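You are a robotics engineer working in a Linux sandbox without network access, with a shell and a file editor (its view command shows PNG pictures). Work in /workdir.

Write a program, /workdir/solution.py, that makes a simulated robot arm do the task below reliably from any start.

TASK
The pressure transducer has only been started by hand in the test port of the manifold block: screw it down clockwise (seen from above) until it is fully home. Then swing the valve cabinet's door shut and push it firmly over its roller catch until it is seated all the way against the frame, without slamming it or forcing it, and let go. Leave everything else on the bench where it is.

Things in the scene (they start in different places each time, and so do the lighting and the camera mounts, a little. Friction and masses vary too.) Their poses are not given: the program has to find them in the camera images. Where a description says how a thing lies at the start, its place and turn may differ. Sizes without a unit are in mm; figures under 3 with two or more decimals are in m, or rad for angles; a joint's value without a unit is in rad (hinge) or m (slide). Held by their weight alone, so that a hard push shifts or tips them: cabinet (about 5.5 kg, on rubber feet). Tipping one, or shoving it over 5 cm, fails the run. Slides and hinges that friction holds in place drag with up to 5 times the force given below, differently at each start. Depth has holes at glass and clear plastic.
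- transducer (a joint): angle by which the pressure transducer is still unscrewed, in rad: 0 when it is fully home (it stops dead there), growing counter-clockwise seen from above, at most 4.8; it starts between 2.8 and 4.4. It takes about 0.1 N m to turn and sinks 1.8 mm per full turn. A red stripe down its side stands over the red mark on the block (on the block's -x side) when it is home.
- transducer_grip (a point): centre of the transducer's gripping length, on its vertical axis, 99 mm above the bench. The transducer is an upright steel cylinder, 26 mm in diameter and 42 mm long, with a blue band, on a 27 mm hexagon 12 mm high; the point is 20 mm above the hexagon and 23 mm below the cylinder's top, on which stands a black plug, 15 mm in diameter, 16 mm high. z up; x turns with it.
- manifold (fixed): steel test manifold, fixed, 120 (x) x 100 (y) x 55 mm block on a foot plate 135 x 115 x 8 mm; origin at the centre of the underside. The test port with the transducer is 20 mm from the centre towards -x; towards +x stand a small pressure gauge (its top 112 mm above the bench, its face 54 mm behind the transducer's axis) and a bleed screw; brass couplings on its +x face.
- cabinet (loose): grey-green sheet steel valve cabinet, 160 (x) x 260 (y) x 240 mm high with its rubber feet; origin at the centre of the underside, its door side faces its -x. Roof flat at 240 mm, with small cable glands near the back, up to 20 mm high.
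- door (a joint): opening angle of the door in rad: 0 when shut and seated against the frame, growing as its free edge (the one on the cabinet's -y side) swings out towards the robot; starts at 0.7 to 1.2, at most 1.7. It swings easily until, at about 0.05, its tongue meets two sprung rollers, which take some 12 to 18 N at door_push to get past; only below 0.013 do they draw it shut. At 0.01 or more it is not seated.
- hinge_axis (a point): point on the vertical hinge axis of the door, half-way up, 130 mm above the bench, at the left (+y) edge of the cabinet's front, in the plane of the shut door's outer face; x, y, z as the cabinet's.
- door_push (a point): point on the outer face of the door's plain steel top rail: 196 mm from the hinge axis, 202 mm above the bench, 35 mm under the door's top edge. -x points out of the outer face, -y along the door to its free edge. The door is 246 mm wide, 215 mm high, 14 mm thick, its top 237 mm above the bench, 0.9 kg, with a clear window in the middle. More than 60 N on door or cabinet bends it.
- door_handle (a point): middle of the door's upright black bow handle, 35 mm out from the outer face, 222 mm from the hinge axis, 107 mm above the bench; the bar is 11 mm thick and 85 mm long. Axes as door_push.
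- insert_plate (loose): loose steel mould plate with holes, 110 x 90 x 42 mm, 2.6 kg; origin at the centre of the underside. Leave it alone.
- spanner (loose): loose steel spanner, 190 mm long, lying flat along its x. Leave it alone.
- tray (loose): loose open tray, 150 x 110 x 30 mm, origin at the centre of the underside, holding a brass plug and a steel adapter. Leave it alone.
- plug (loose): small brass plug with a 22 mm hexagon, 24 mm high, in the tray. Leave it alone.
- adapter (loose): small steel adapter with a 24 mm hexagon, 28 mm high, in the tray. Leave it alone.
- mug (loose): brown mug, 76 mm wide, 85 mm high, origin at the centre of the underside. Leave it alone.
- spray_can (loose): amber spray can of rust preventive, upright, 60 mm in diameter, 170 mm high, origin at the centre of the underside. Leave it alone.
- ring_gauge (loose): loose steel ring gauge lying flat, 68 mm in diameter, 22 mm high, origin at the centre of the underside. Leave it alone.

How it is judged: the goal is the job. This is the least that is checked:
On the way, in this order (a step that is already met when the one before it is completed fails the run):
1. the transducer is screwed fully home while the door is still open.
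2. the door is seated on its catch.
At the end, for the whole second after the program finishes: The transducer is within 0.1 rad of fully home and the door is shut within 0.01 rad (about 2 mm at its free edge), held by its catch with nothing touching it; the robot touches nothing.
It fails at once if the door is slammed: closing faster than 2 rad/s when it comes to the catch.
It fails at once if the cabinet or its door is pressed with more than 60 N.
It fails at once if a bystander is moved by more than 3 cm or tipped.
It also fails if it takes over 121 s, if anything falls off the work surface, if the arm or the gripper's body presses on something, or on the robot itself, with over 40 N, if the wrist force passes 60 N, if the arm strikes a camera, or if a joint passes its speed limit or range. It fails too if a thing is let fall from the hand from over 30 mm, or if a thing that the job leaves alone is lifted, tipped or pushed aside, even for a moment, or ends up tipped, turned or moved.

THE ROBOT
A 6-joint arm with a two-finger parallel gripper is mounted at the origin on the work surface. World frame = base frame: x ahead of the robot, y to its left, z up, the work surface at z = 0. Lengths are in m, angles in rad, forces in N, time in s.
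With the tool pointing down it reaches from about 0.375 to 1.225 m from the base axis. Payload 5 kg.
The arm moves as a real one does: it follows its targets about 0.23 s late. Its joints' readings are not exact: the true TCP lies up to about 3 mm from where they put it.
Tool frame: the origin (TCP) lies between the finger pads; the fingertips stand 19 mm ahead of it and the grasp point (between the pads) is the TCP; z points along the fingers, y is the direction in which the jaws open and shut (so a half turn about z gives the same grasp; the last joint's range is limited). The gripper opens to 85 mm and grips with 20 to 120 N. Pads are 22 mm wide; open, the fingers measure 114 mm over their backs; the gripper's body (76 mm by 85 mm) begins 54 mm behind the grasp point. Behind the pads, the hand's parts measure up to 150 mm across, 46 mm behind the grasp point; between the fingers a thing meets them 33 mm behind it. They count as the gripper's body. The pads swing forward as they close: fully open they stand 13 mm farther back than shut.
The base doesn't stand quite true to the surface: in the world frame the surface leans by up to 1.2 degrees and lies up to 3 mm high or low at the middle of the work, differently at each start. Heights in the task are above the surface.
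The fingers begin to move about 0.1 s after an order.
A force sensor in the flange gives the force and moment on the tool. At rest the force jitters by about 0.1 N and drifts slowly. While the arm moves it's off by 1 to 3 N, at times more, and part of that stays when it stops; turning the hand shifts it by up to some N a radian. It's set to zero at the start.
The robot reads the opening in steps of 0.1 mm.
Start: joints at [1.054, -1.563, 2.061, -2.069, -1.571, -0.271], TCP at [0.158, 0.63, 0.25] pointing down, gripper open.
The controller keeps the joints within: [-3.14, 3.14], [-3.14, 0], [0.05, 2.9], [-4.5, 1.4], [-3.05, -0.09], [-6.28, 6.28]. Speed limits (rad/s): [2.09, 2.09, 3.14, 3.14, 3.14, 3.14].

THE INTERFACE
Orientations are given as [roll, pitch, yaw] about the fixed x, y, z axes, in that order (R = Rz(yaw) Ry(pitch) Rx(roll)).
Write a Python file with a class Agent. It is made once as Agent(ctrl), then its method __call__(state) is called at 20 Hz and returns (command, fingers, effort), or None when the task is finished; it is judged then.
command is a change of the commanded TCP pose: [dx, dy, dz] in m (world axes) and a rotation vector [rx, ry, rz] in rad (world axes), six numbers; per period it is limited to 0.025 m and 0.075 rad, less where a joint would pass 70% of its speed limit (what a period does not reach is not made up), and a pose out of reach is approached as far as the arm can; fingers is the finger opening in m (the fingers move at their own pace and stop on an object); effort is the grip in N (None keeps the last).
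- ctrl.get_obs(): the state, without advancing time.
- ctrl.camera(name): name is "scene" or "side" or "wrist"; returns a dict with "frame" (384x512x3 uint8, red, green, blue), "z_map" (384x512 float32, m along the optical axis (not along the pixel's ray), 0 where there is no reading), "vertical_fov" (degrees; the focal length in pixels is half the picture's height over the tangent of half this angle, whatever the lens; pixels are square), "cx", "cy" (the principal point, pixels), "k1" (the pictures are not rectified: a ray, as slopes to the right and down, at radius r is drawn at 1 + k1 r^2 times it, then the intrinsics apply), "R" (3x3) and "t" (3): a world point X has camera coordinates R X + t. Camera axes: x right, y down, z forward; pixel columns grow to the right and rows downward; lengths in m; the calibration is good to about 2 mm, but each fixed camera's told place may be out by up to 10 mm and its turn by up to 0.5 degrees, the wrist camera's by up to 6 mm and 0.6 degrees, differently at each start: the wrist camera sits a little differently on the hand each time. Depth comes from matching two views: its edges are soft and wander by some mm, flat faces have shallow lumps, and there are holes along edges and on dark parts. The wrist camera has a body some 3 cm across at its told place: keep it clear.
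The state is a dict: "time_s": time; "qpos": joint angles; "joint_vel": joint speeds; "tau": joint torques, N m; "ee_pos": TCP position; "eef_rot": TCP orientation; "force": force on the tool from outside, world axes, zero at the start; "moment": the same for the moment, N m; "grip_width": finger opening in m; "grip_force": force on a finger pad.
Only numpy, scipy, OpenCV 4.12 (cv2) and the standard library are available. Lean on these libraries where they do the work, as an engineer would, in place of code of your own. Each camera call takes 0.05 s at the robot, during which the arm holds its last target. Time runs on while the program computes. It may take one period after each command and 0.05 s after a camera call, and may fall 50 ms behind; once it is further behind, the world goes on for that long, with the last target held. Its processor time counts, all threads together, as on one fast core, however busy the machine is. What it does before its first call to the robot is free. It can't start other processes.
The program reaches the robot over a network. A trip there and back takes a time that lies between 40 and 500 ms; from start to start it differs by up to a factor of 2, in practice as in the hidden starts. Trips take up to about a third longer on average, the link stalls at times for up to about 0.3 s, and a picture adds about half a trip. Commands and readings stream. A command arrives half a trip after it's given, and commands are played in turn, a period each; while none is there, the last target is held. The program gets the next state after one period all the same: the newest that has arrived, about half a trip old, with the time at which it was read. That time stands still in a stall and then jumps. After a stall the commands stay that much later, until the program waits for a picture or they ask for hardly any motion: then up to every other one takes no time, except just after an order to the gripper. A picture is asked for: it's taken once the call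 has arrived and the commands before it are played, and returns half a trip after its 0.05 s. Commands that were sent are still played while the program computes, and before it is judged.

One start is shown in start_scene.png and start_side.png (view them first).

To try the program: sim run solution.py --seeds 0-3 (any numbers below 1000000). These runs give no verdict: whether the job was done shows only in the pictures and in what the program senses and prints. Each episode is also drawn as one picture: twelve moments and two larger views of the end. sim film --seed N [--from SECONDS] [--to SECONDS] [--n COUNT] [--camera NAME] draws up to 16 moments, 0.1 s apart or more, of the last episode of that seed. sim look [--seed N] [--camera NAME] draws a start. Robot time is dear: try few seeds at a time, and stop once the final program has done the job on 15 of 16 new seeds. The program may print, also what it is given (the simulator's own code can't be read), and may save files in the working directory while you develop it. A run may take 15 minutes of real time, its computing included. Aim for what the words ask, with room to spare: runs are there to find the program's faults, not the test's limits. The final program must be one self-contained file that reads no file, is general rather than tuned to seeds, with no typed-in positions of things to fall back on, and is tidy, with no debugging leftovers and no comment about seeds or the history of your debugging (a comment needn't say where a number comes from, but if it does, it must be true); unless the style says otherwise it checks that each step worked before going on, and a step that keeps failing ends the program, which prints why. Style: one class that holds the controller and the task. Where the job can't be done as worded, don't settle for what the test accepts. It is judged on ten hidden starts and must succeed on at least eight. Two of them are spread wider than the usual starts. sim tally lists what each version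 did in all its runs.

View /workdir/start_scene.png

View /workdir/start_side.png

```bash
cd /workdir; ls -la; sim --help; sim run --help; sim look --help; sim film --help; nproc; python3 -c "import numpy,scipy,cv2;print(numpy.__version__,scipy.__version__,cv2.__version__)"
```

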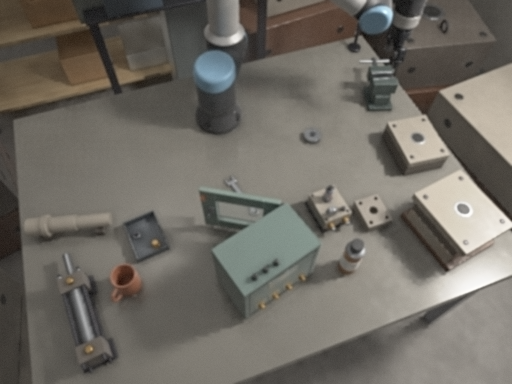

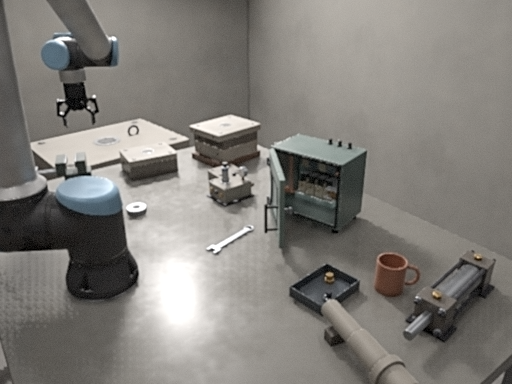

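```text
total 520
drwxr-xr-x  3 agent agent   4096 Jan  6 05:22 .
drwxr-xr-x 23 root  root    4096 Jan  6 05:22 ..
drwxr-xr-x  2 agent agent   4096 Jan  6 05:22 pics
-rw-r--r--  1 agent agent 248109 Jan  1  1970 start_scene.png
-rw-r--r--  1 agent agent 270098 Jan  1  1970 start_side.png
usage: sim [-h] {run,look,film,tally} ...

positional arguments:
  {run,look,film,tally}

options:
  -h, --help            show this help message and exit
usage: sim run [-h] [--seeds SEEDS] [--film] program

positional arguments:
  program

options:
  -h, --help     show this help message and exit
  --seeds SEEDS
  --film
usage: sim look [-h] [--seed SEED] [--camera CAMERA]

options:
  -h, --help       show this help message and exit
  --seed SEED
  --camera CAMERA
usage: sim film [-h] [--seed SEED] [--from START] [--to STOP] [--n N]
                [--camera CAMERA]

options:
  -h, --help       show this help message and exit
  --seed SEED
  --from START
  --to STOP
  --n N
  --camera CAMERA
4
2.3.5 1.16.1 4.12.0
```

```bash
cd /workdir; for s in 0 1 2 3 4 5; do for c in scene side; do sim look --seed $s --camera $c; done; done; sim look --seed 0 --camera wrist; ls pics; sim tally
```

```text
picture: /workdir/pics/look_1.png
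picture: /workdir/pics/look_2.png
picture: /workdir/pics/look_3.png
picture: /workdir/pics/look_4.png
picture: /workdir/pics/look_5.png
picture: /workdir/pics/look_6.png
picture: /workdir/pics/look_7.png
picture: /workdir/pics/look_8.png
picture: /workdir/pics/look_9.png
picture: /workdir/pics/look_10.png
picture: /workdir/pics/look_11.png
picture: /workdir/pics/look_12.png
picture: /workdir/pics/look_13.png
look_1.png
look_10.png
look_11.png
look_12.png
look_13.png
look_2.png
look_3.png
look_4.png
look_5.png
look_6.png
look_7.png
look_8.png
look_9.png
no runs yet
```

```bash
cd /workdir; python3 -c "
import cv2,numpy as np
im=[cv2.imread(f'pics/look_{i}.png') for i in range(1,14)]
print(im[0].shape)
cv2.imwrite('a.png',np.vstack([np.hstack(im[0:6:2]),np.hstack(im[6:12:2])]))
cv2.imwrite('b.png',np.vstack([np.hstack(im[1:6:2]),np.hstack(im[7:12:2])]))
"
```

View /workdir/a.png

View /workdir/b.png

View /workdir/pics/look_13.png

```text
(384, 512, 3)
```

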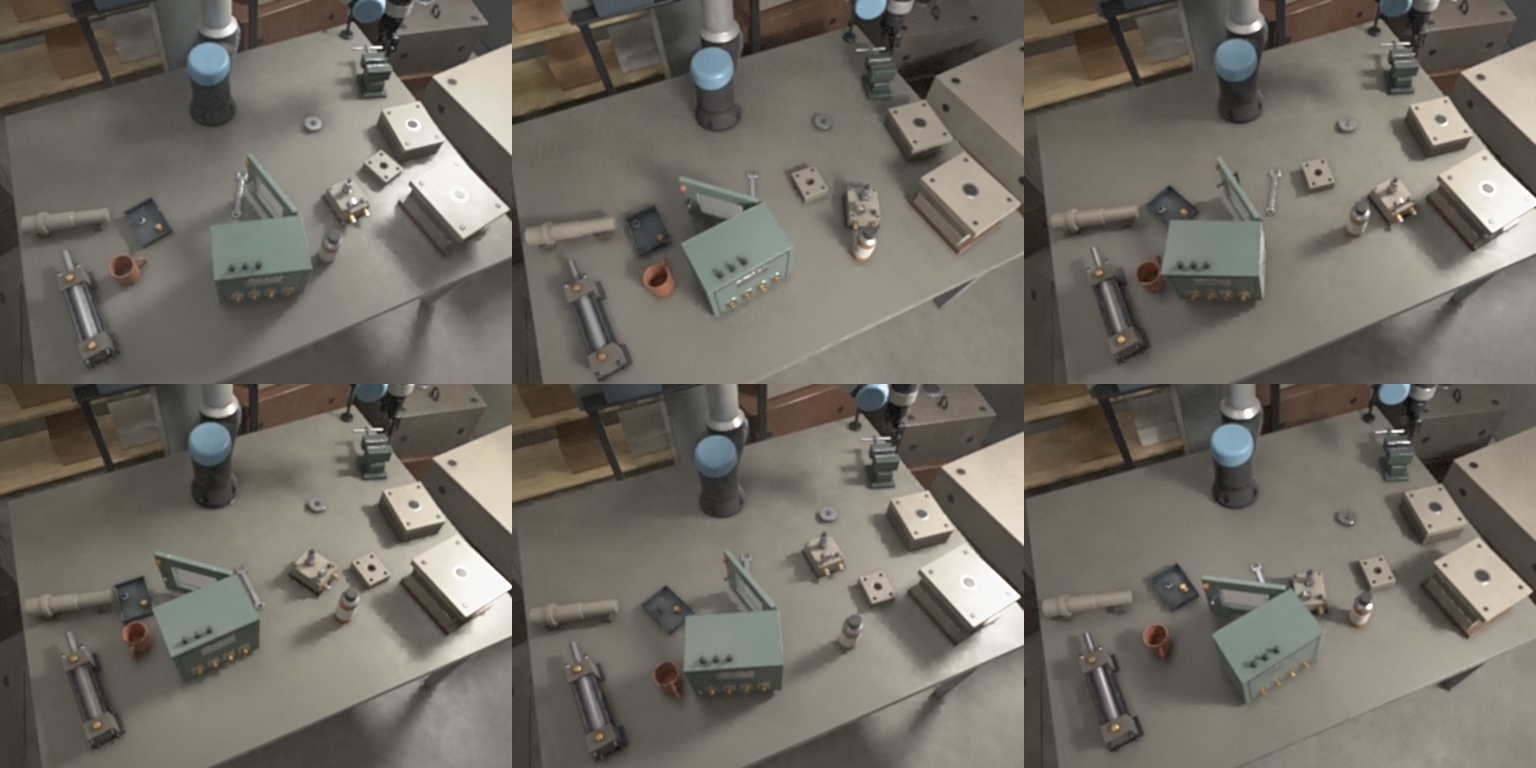

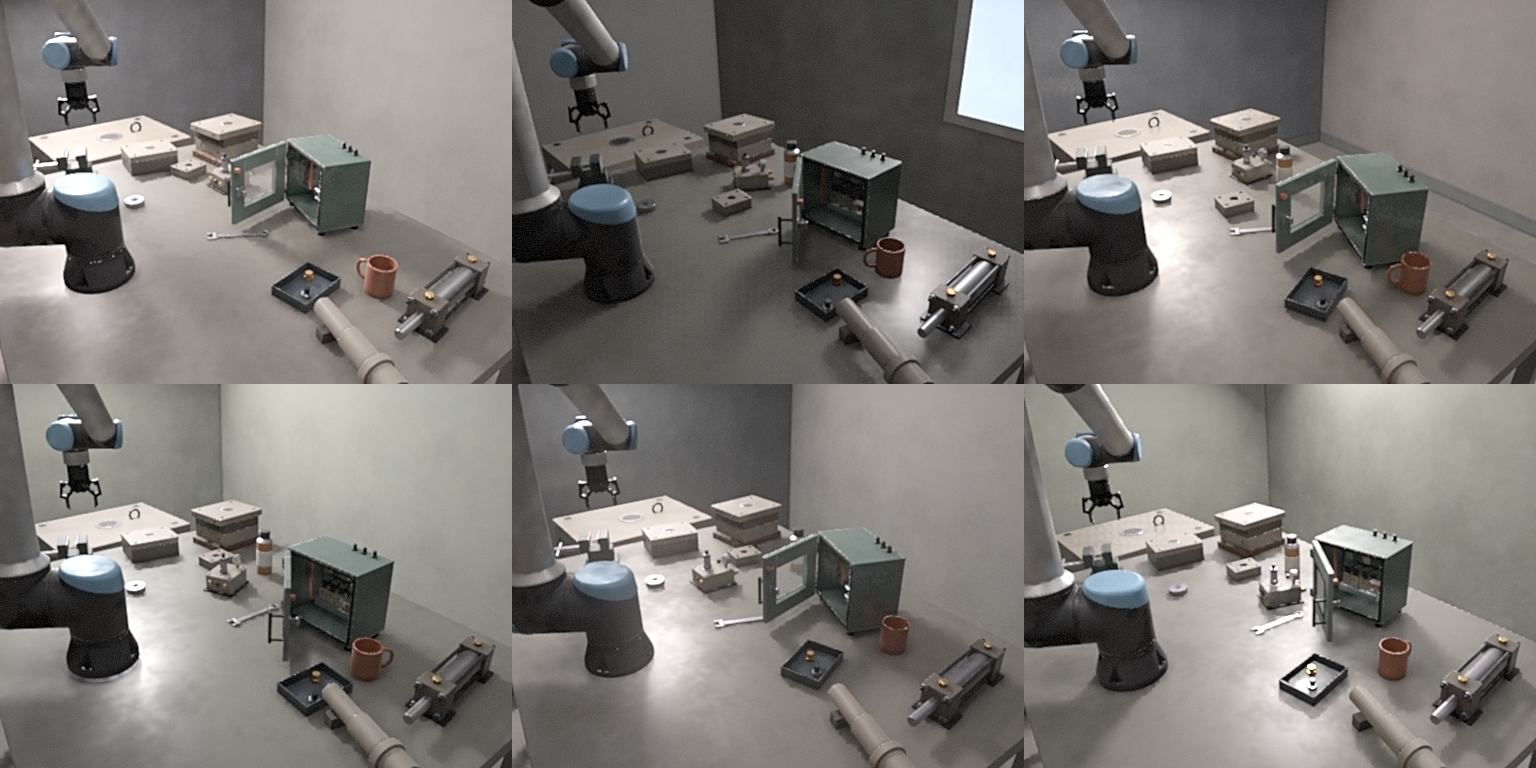

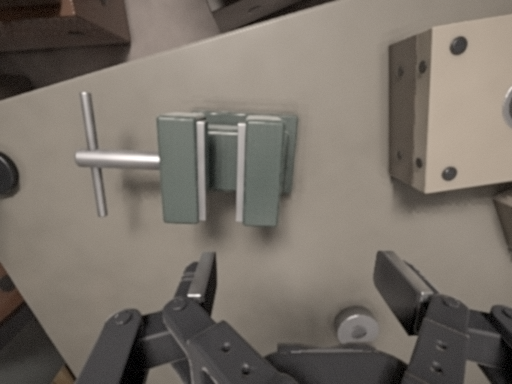

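```bash
cd /workdir; mkdir -p data; cat > grab.py <<'E'
import numpy as np, pickle, time, os
class Agent:
    def __init__(s, ctrl):
        s.c=ctrl
    def __call__(s, st):
        d={'state':st}
        for n in ('scene','side','wrist'):
            d[n]=s.c.camera(n); print(n, s.c.get_obs()['time_s'])
        k=len([f for f in os.listdir('data') if f.startswith('start')])
        name=f'data/start_{int(time.time()*1e6)}.pkl'
        pickle.dump(d,open(name,'wb')); print(name)
        print(st)
        for n in ('scene','side','wrist'):
            print({k:v for k,v in d[n].items() if k not in('frame','z_map')})
        return None
E
time sim run grab.py --seeds 0-5; ls data
```

```text
seed 0: ran (3.39 s)
  peaks (forces smoothed over 0.04 s; joint_speed as a share of its limit): {'wrist_N': 0.05, 'joint_speed': 0.0}
  printed:
    scene 0.5
    side 1.2
    wrist 1.8917
    data/start_1799213006151707.pkl
    {'time_s': 0.0, 'qpos': array([ 1.05399812, -1.56330077,  2.06120324, -2.06879938, -1.57080008,
           -0.27100475]), 'joint_vel': array([ 0.00138175, -0.00044405, -0.00181228, -0.00079185, -0.00216018,
            0.00012212]), 'tau': array([ 6.58035445e-02, -4.28192528e+01, -4.11612529e+01, -4.10764928e+00,
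           -1.81146860e-02,  7.19993949e-03]), 'ee_pos': array([0.15817591, 0.63047689, 0.25034454]), 'eef_rot': array([ 3.14156211e+00, -9.59060370e-05,  1.32500287e+00]), 'force': array([0., 0., 0.]), 'moment': array([-7.35987866e-05, -1.03555844e-03,  6.26420070e-04]), 'grip_force': 0.0, 'grip_width': 0.085426}
    {'vertical_fov': 49.19804170609748, 'cx': 253.87018884961768, 'cy': 191.9119334509358, 'k1': -0.016850535748567923, 'R': array([[ 0.37261479,  0.92786149,  0.01520777],
           [ 0.79515986, -0.3107895 , -0.52070211],
           [-0.47841302,  0.20611392, -0.85360297]]), 't': array([-0.1713106 , -0.3228797 ,  1.71917255])}
    {'vertical_fov': 46.10243526434741, 'cx': 259.982854964403, 'cy': 186.8176418362034, 'k1': -0.07017792387510355, 'R': array([[ 0.81585555, -0.57825328, -0.00169036],
           [-0.23756805, -0.33251597, -0.91268535],
           [ 0.52720123,  0.74502098, -0.40865951]]), 't': array([-0.43304275,  0.23304944,  1.21419814])}
    {'vertical_fov': 70.37238197921248, 'cx': 254.71778873491994, 'cy': 192.62569902952012, 'k1': -0.011909081958870716, 'R': array([[ 9.69893078e-01, -2.43530941e-01,  3.13125718e-04],
           [-2.31479834e-01, -9.21497017e-01,  3.11865891e-01],
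           [-7.56604494e-02, -3.02549051e-01, -9.50126080e-01]]), 't': array([0.01960029, 0.57623023, 0.58385352])}
seed 1: ran (3.86 s)
  peaks (forces smoothed over 0.04 s; joint_speed as a share of its limit): {'wrist_N': 0.03, 'joint_speed': 0.0}
  printed:
    scene 0.5667
    side 1.4667
    wrist 2.2333
    data/start_1799213006647547.pkl
    {'time_s': 0.0, 'qpos': array([ 1.05400023, -1.56329877,  2.06120023, -2.06880151, -1.57079953,
           -0.27099897]), 'joint_vel': array([-0.00022311,  0.00024881, -0.00142388, -0.00010042,  0.00233955,
            0.00185258]), 'tau': array([-8.89568612e-01, -4.14516809e+01, -4.15693673e+01, -4.14308702e+00,
           -1.47880264e-02,  1.67619904e-02]), 'ee_pos': array([0.15817561, 0.63047934, 0.25034542]), 'eef_rot': array([ 3.14156180e+00, -9.90807149e-05,  1.32499920e+00]), 'force': array([0., 0., 0.]), 'moment': array([0.01200271, 0.00800135, 0.00452275]), 'grip_force': 0.0, 'grip_width': 0.085426}
    {'vertical_fov': 49.19804170609748, 'cx': 253.87018884961768, 'cy': 191.9119334509358, 'k1': -0.016850535748567923, 'R': array([[ 4.02952966e-01,  9.15220597e-01,  4.07076350e-04],
           [ 7.67993067e-01, -3.37889691e-01, -5.44074633e-01],
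           [-4.97810764e-01,  2.19549119e-01, -8.39036726e-01]]), 't': array([-0.19645415, -0.31846117,  1.69572487])}
    {'vertical_fov': 46.10243526434741, 'cx': 259.982854964403, 'cy': 186.8176418362034, 'k1': -0.07017792387510355, 'R': array([[ 0.80520637, -0.59176591, -0.03815517],
           [-0.28686745, -0.33240674, -0.89845023],
           [ 0.51898918,  0.73438333, -0.4374144 ]]), 't': array([-0.41882339,  0.25555339,  1.21455989])}
    {'vertical_fov': 70.37238197921248, 'cx': 254.71778873491994, 'cy': 192.62569902952012, 'k1': -0.011909081958870716, 'R': array([[ 9.69893058e-01, -2.43531022e-01,  3.13100564e-04],
           [-2.31479901e-01, -9.21496988e-01,  3.11865927e-01],
           [-7.56605068e-02, -3.02549074e-01, -9.50126068e-01]]), 't': array([0.01959408, 0.57623021, 0.58385094])}
seed 2: ran (3.56 s)
  peaks (forces smoothed over 0.04 s; joint_speed as a share of its limit): {'wrist_N': 0.04, 'joint_speed': 0.0}
  printed:
    scene 0.5333
    side 1.2833
    wrist 2.0167
    data/start_1799213006147777.pkl
    {'time_s': 0.0, 'qpos': array([ 1.05400337, -1.56329861,  2.06120168, -2.06879949, -1.57080189,
           -0.27099718]), 'joint_vel': array([-0.00083307, -0.0009413 ,  0.00137041,  0.00069573,  0.00130949,
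           -0.00135767]), 'tau': array([ 2.94226776e-01, -4.31778083e+01, -4.10644919e+01, -4.09892158e+00,
           -1.25657568e-02, -1.28502219e-02]), 'ee_pos': array([0.15817354, 0.63047838, 0.25034418]), 'eef_rot': array([ 3.14156050e+00, -9.49591095e-05,  1.32500055e+00]), 'force': array([0., 0., 0.]), 'moment': array([-0.00018426,  0.00174373,  0.00131494]), 'grip_force': 0.0, 'grip_width': 0.085426}
    {'vertical_fov': 49.19804170609748, 'cx': 253.87018884961768, 'cy': 191.9119334509358, 'k1': -0.016850535748567923, 'R': array([[ 0.36696477,  0.93021011,  0.00678277],
           [ 0.79724261, -0.31073582, -0.51753983],
           [-0.47931313,  0.1953264 , -0.85563224]]), 't': array([-0.16349775, -0.34799553,  1.70797669])}
    {'vertical_fov': 46.10243526434741, 'cx': 259.982854964403, 'cy': 186.8176418362034, 'k1': -0.07017792387510355, 'R': array([[ 0.80589253, -0.59203071,  0.00607157],
           [-0.24596957, -0.34411511, -0.90613672],
           [ 0.53855009,  0.72875539, -0.42294134]]), 't': array([-0.44058265,  0.24463166,  1.21158368])}
    {'vertical_fov': 70.37238197921248, 'cx': 254.71778873491994, 'cy': 192.62569902952012, 'k1': -0.011909081958870716, 'R': array([[ 9.69893067e-01, -2.43530986e-01,  3.13174296e-04],
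           [-2.31479912e-01, -9.21497083e-01,  3.11865639e-01],
           [-7.56603573e-02, -3.02548814e-01, -9.50126163e-01]]), 't': array([0.01958454, 0.57623649, 0.58385051])}
seed 3: ran (2.93 s)
  peaks (forces smoothed over 0.04 s; joint_speed as a share of its limit): {'wrist_N': 0.03, 'joint_speed': 0.0}
  printed:
    scene 0.3917
    side 0.9167
    wrist 1.4667
    data/start_1799213005686587.pkl
    {'time_s': 0.0, 'qpos': array([ 1.05400119, -1.56329911,  2.06119935, -2.06879967, -1.57079664,
           -0.27100009]), 'joint_vel': array([-0.00083772,  0.00102924,  0.00068261,  0.0005786 ,  0.0004063 ,
           -0.00090497]), 'tau': array([ 1.08636308e+00, -4.32752497e+01, -4.10412171e+01, -4.07652688e+00,
            3.33319300e-02, -2.56388477e-03]), 'ee_pos': array([0.15817431, 0.63047985, 0.25034595]), 'eef_rot': array([ 3.14156475e+00, -9.92514933e-05,  1.32500128e+00]), 'force': array([0., 0., 0.]), 'moment': array([-0.00944907,  0.00147998,  0.00720326]), 'grip_force': 0.0, 'grip_width': 0.085426}
    {'vertical_fov': 49.19804170609748, 'cx': 253.87018884961768, 'cy': 191.9119334509358, 'k1': -0.016850535748567923, 'R': array([[ 0.37186959,  0.92825276,  0.00773471],
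           [ 0.80462477, -0.31816518, -0.50134808],
           [-0.46291682,  0.19265964, -0.86521112]]), 't': array([-0.15954293, -0.35798371,  1.70256352])}
    {'vertical_fov': 46.10243526434741, 'cx': 259.982854964403, 'cy': 186.8176418362034, 'k1': -0.07017792387510355, 'R': array([[ 0.80533384, -0.59219512,  0.02724597],
           [-0.21804794, -0.33863788, -0.91530295],
           [ 0.55126446,  0.73118351, -0.40184347]]), 't': array([-0.42392168,  0.224965  ,  1.19134893])}
    {'vertical_fov': 70.37238197921248, 'cx': 254.71778873491994, 'cy': 192.62569902952012, 'k1': -0.011909081958870716, 'R': array([[ 9.69893107e-01, -2.43530826e-01,  3.13101973e-04],
           [-2.31479726e-01, -9.21497083e-01,  3.11865777e-01],
           [-7.56604076e-02, -3.02548944e-01, -9.50126117e-01]]), 't': array([0.0195956 , 0.57623084, 0.5838519 ])}
seed 4: ran (3.62 s)
  peaks (forces smoothed over 0.04 s; joint_speed as a share of its limit): {'wrist_N': 0.02, 'joint_speed': 0.0}
  printed:
    scene 0.5333
    side 1.275
    wrist 2.075
    data/start_1799213010965663.pkl
    {'time_s': 0.0, 'qpos': array([ 1.05400091, -1.56329871,  2.06120105, -2.06879794, -1.57079912,
           -0.27100028]), 'joint_vel': array([-0.00021845,  0.00053865, -0.00046387, -0.00114244, -0.00022288,
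            0.00024637]), 'tau': array([-6.66100903e-01, -4.15042192e+01, -4.15784830e+01, -4.13872719e+00,
           -3.79976211e-02, -9.86407168e-03]), 'ee_pos': array([0.15817439, 0.63047828, 0.25034444]), 'eef_rot': array([ 3.14156339e+00, -9.48927827e-05,  1.32500119e+00]), 'force': array([0., 0., 0.]), 'moment': array([ 0.00167619, -0.00313503,  0.01467043]), 'grip_force': 0.0, 'grip_width': 0.085426}
    {'vertical_fov': 49.19804170609748, 'cx': 253.87018884961768, 'cy': 191.9119334509358, 'k1': -0.016850535748567923, 'R': array([[ 0.36964206,  0.92906192, -0.01444634],
           [ 0.77676678, -0.31750626, -0.54389625],
           [-0.5099001 ,  0.18982549, -0.83902811]]), 't': array([-0.17550384, -0.29449198,  1.7254017 ])}
    {'vertical_fov': 46.10243526434741, 'cx': 259.982854964403, 'cy': 186.8176418362034, 'k1': -0.07017792387510355, 'R': array([[ 0.83206848, -0.55457703, -0.01031312],
           [-0.25173536, -0.36099658, -0.89794809],
           [ 0.49425839,  0.74975048, -0.43998052]]), 't': array([-0.41910864,  0.24116696,  1.24861363])}
    {'vertical_fov': 70.37238197921248, 'cx': 254.71778873491994, 'cy': 192.62569902952012, 'k1': -0.011909081958870716, 'R': array([[ 9.69893066e-01, -2.43530987e-01,  3.13144705e-04],
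           [-2.31479872e-01, -9.21496959e-01,  3.11866033e-01],
           [-7.56604810e-02, -3.02549190e-01, -9.50126033e-01]]), 't': array([0.0195945 , 0.57622879, 0.58385033])}
seed 5: ran (3.34 s)
  peaks (forces smoothed over 0.04 s; joint_speed as a share of its limit): {'wrist_N': 0.03, 'joint_speed': 0.0}
  printed:
    scene 0.5333
    side 1.25
    wrist 1.8417
    data/start_1799213010914679.pkl
    {'time_s': 0.0, 'qpos': array([ 1.05400139, -1.56330096,  2.06120045, -2.06880315, -1.57079859,
           -0.27100288]), 'joint_vel': array([ 3.44251907e-04,  2.00204068e-03, -1.21896385e-03, -1.38763682e-03,
           -8.82283735e-05,  8.15164656e-05]), 'tau': array([ 1.19218499e-01, -4.32871551e+01, -4.10646528e+01, -4.08148054e+00,
           -4.32760783e-02,  8.23137772e-03]), 'ee_pos': array([0.15817475, 0.63047981, 0.25034685]), 'eef_rot': array([ 3.14156174e+00, -1.02814339e-04,  1.32500427e+00]), 'force': array([0., 0., 0.]), 'moment': array([-0.01411868, -0.0049657 , -0.00120452]), 'grip_force': 0.0, 'grip_width': 0.085426}
    {'vertical_fov': 49.19804170609748, 'cx': 253.87018884961768, 'cy': 191.9119334509358, 'k1': -0.016850535748567923, 'R': array([[ 0.36983462,  0.92880376,  0.02336507],
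           [ 0.79699037, -0.3042227 , -0.5217805 ],
           [-0.47752351,  0.21159423, -0.85275975]]), 't': array([-0.16502817, -0.34451413,  1.70817476])}
    {'vertical_fov': 46.10243526434741, 'cx': 259.982854964403, 'cy': 186.8176418362034, 'k1': -0.07017792387510355, 'R': array([[ 0.80389896, -0.59368405, -0.03585675],
           [-0.26253785, -0.30011072, -0.91706457],
           [ 0.53368562,  0.74664101, -0.39712323]]), 't': array([-0.40879956,  0.27359954,  1.22055838])}
    {'vertical_fov': 70.37238197921248, 'cx': 254.71778873491994, 'cy': 192.62569902952012, 'k1': -0.011909081958870716, 'R': array([[ 9.69893045e-01, -2.43531071e-01,  3.13158061e-04],
           [-2.31479970e-01, -9.21496992e-01,  3.11865865e-01],
           [-7.56604540e-02, -3.02549023e-01, -9.50126089e-01]]), 't': array([0.01958858, 0.57623624, 0.58385211])}
6 run
start_1799213005686587.pkl
start_1799213006147777.pkl
start_1799213006151707.pkl
start_1799213006647547.pkl
start_1799213010914679.pkl
start_1799213010965663.pkl

real	0m10.569s
user	0m0.029s
sys	0m0.000s
```

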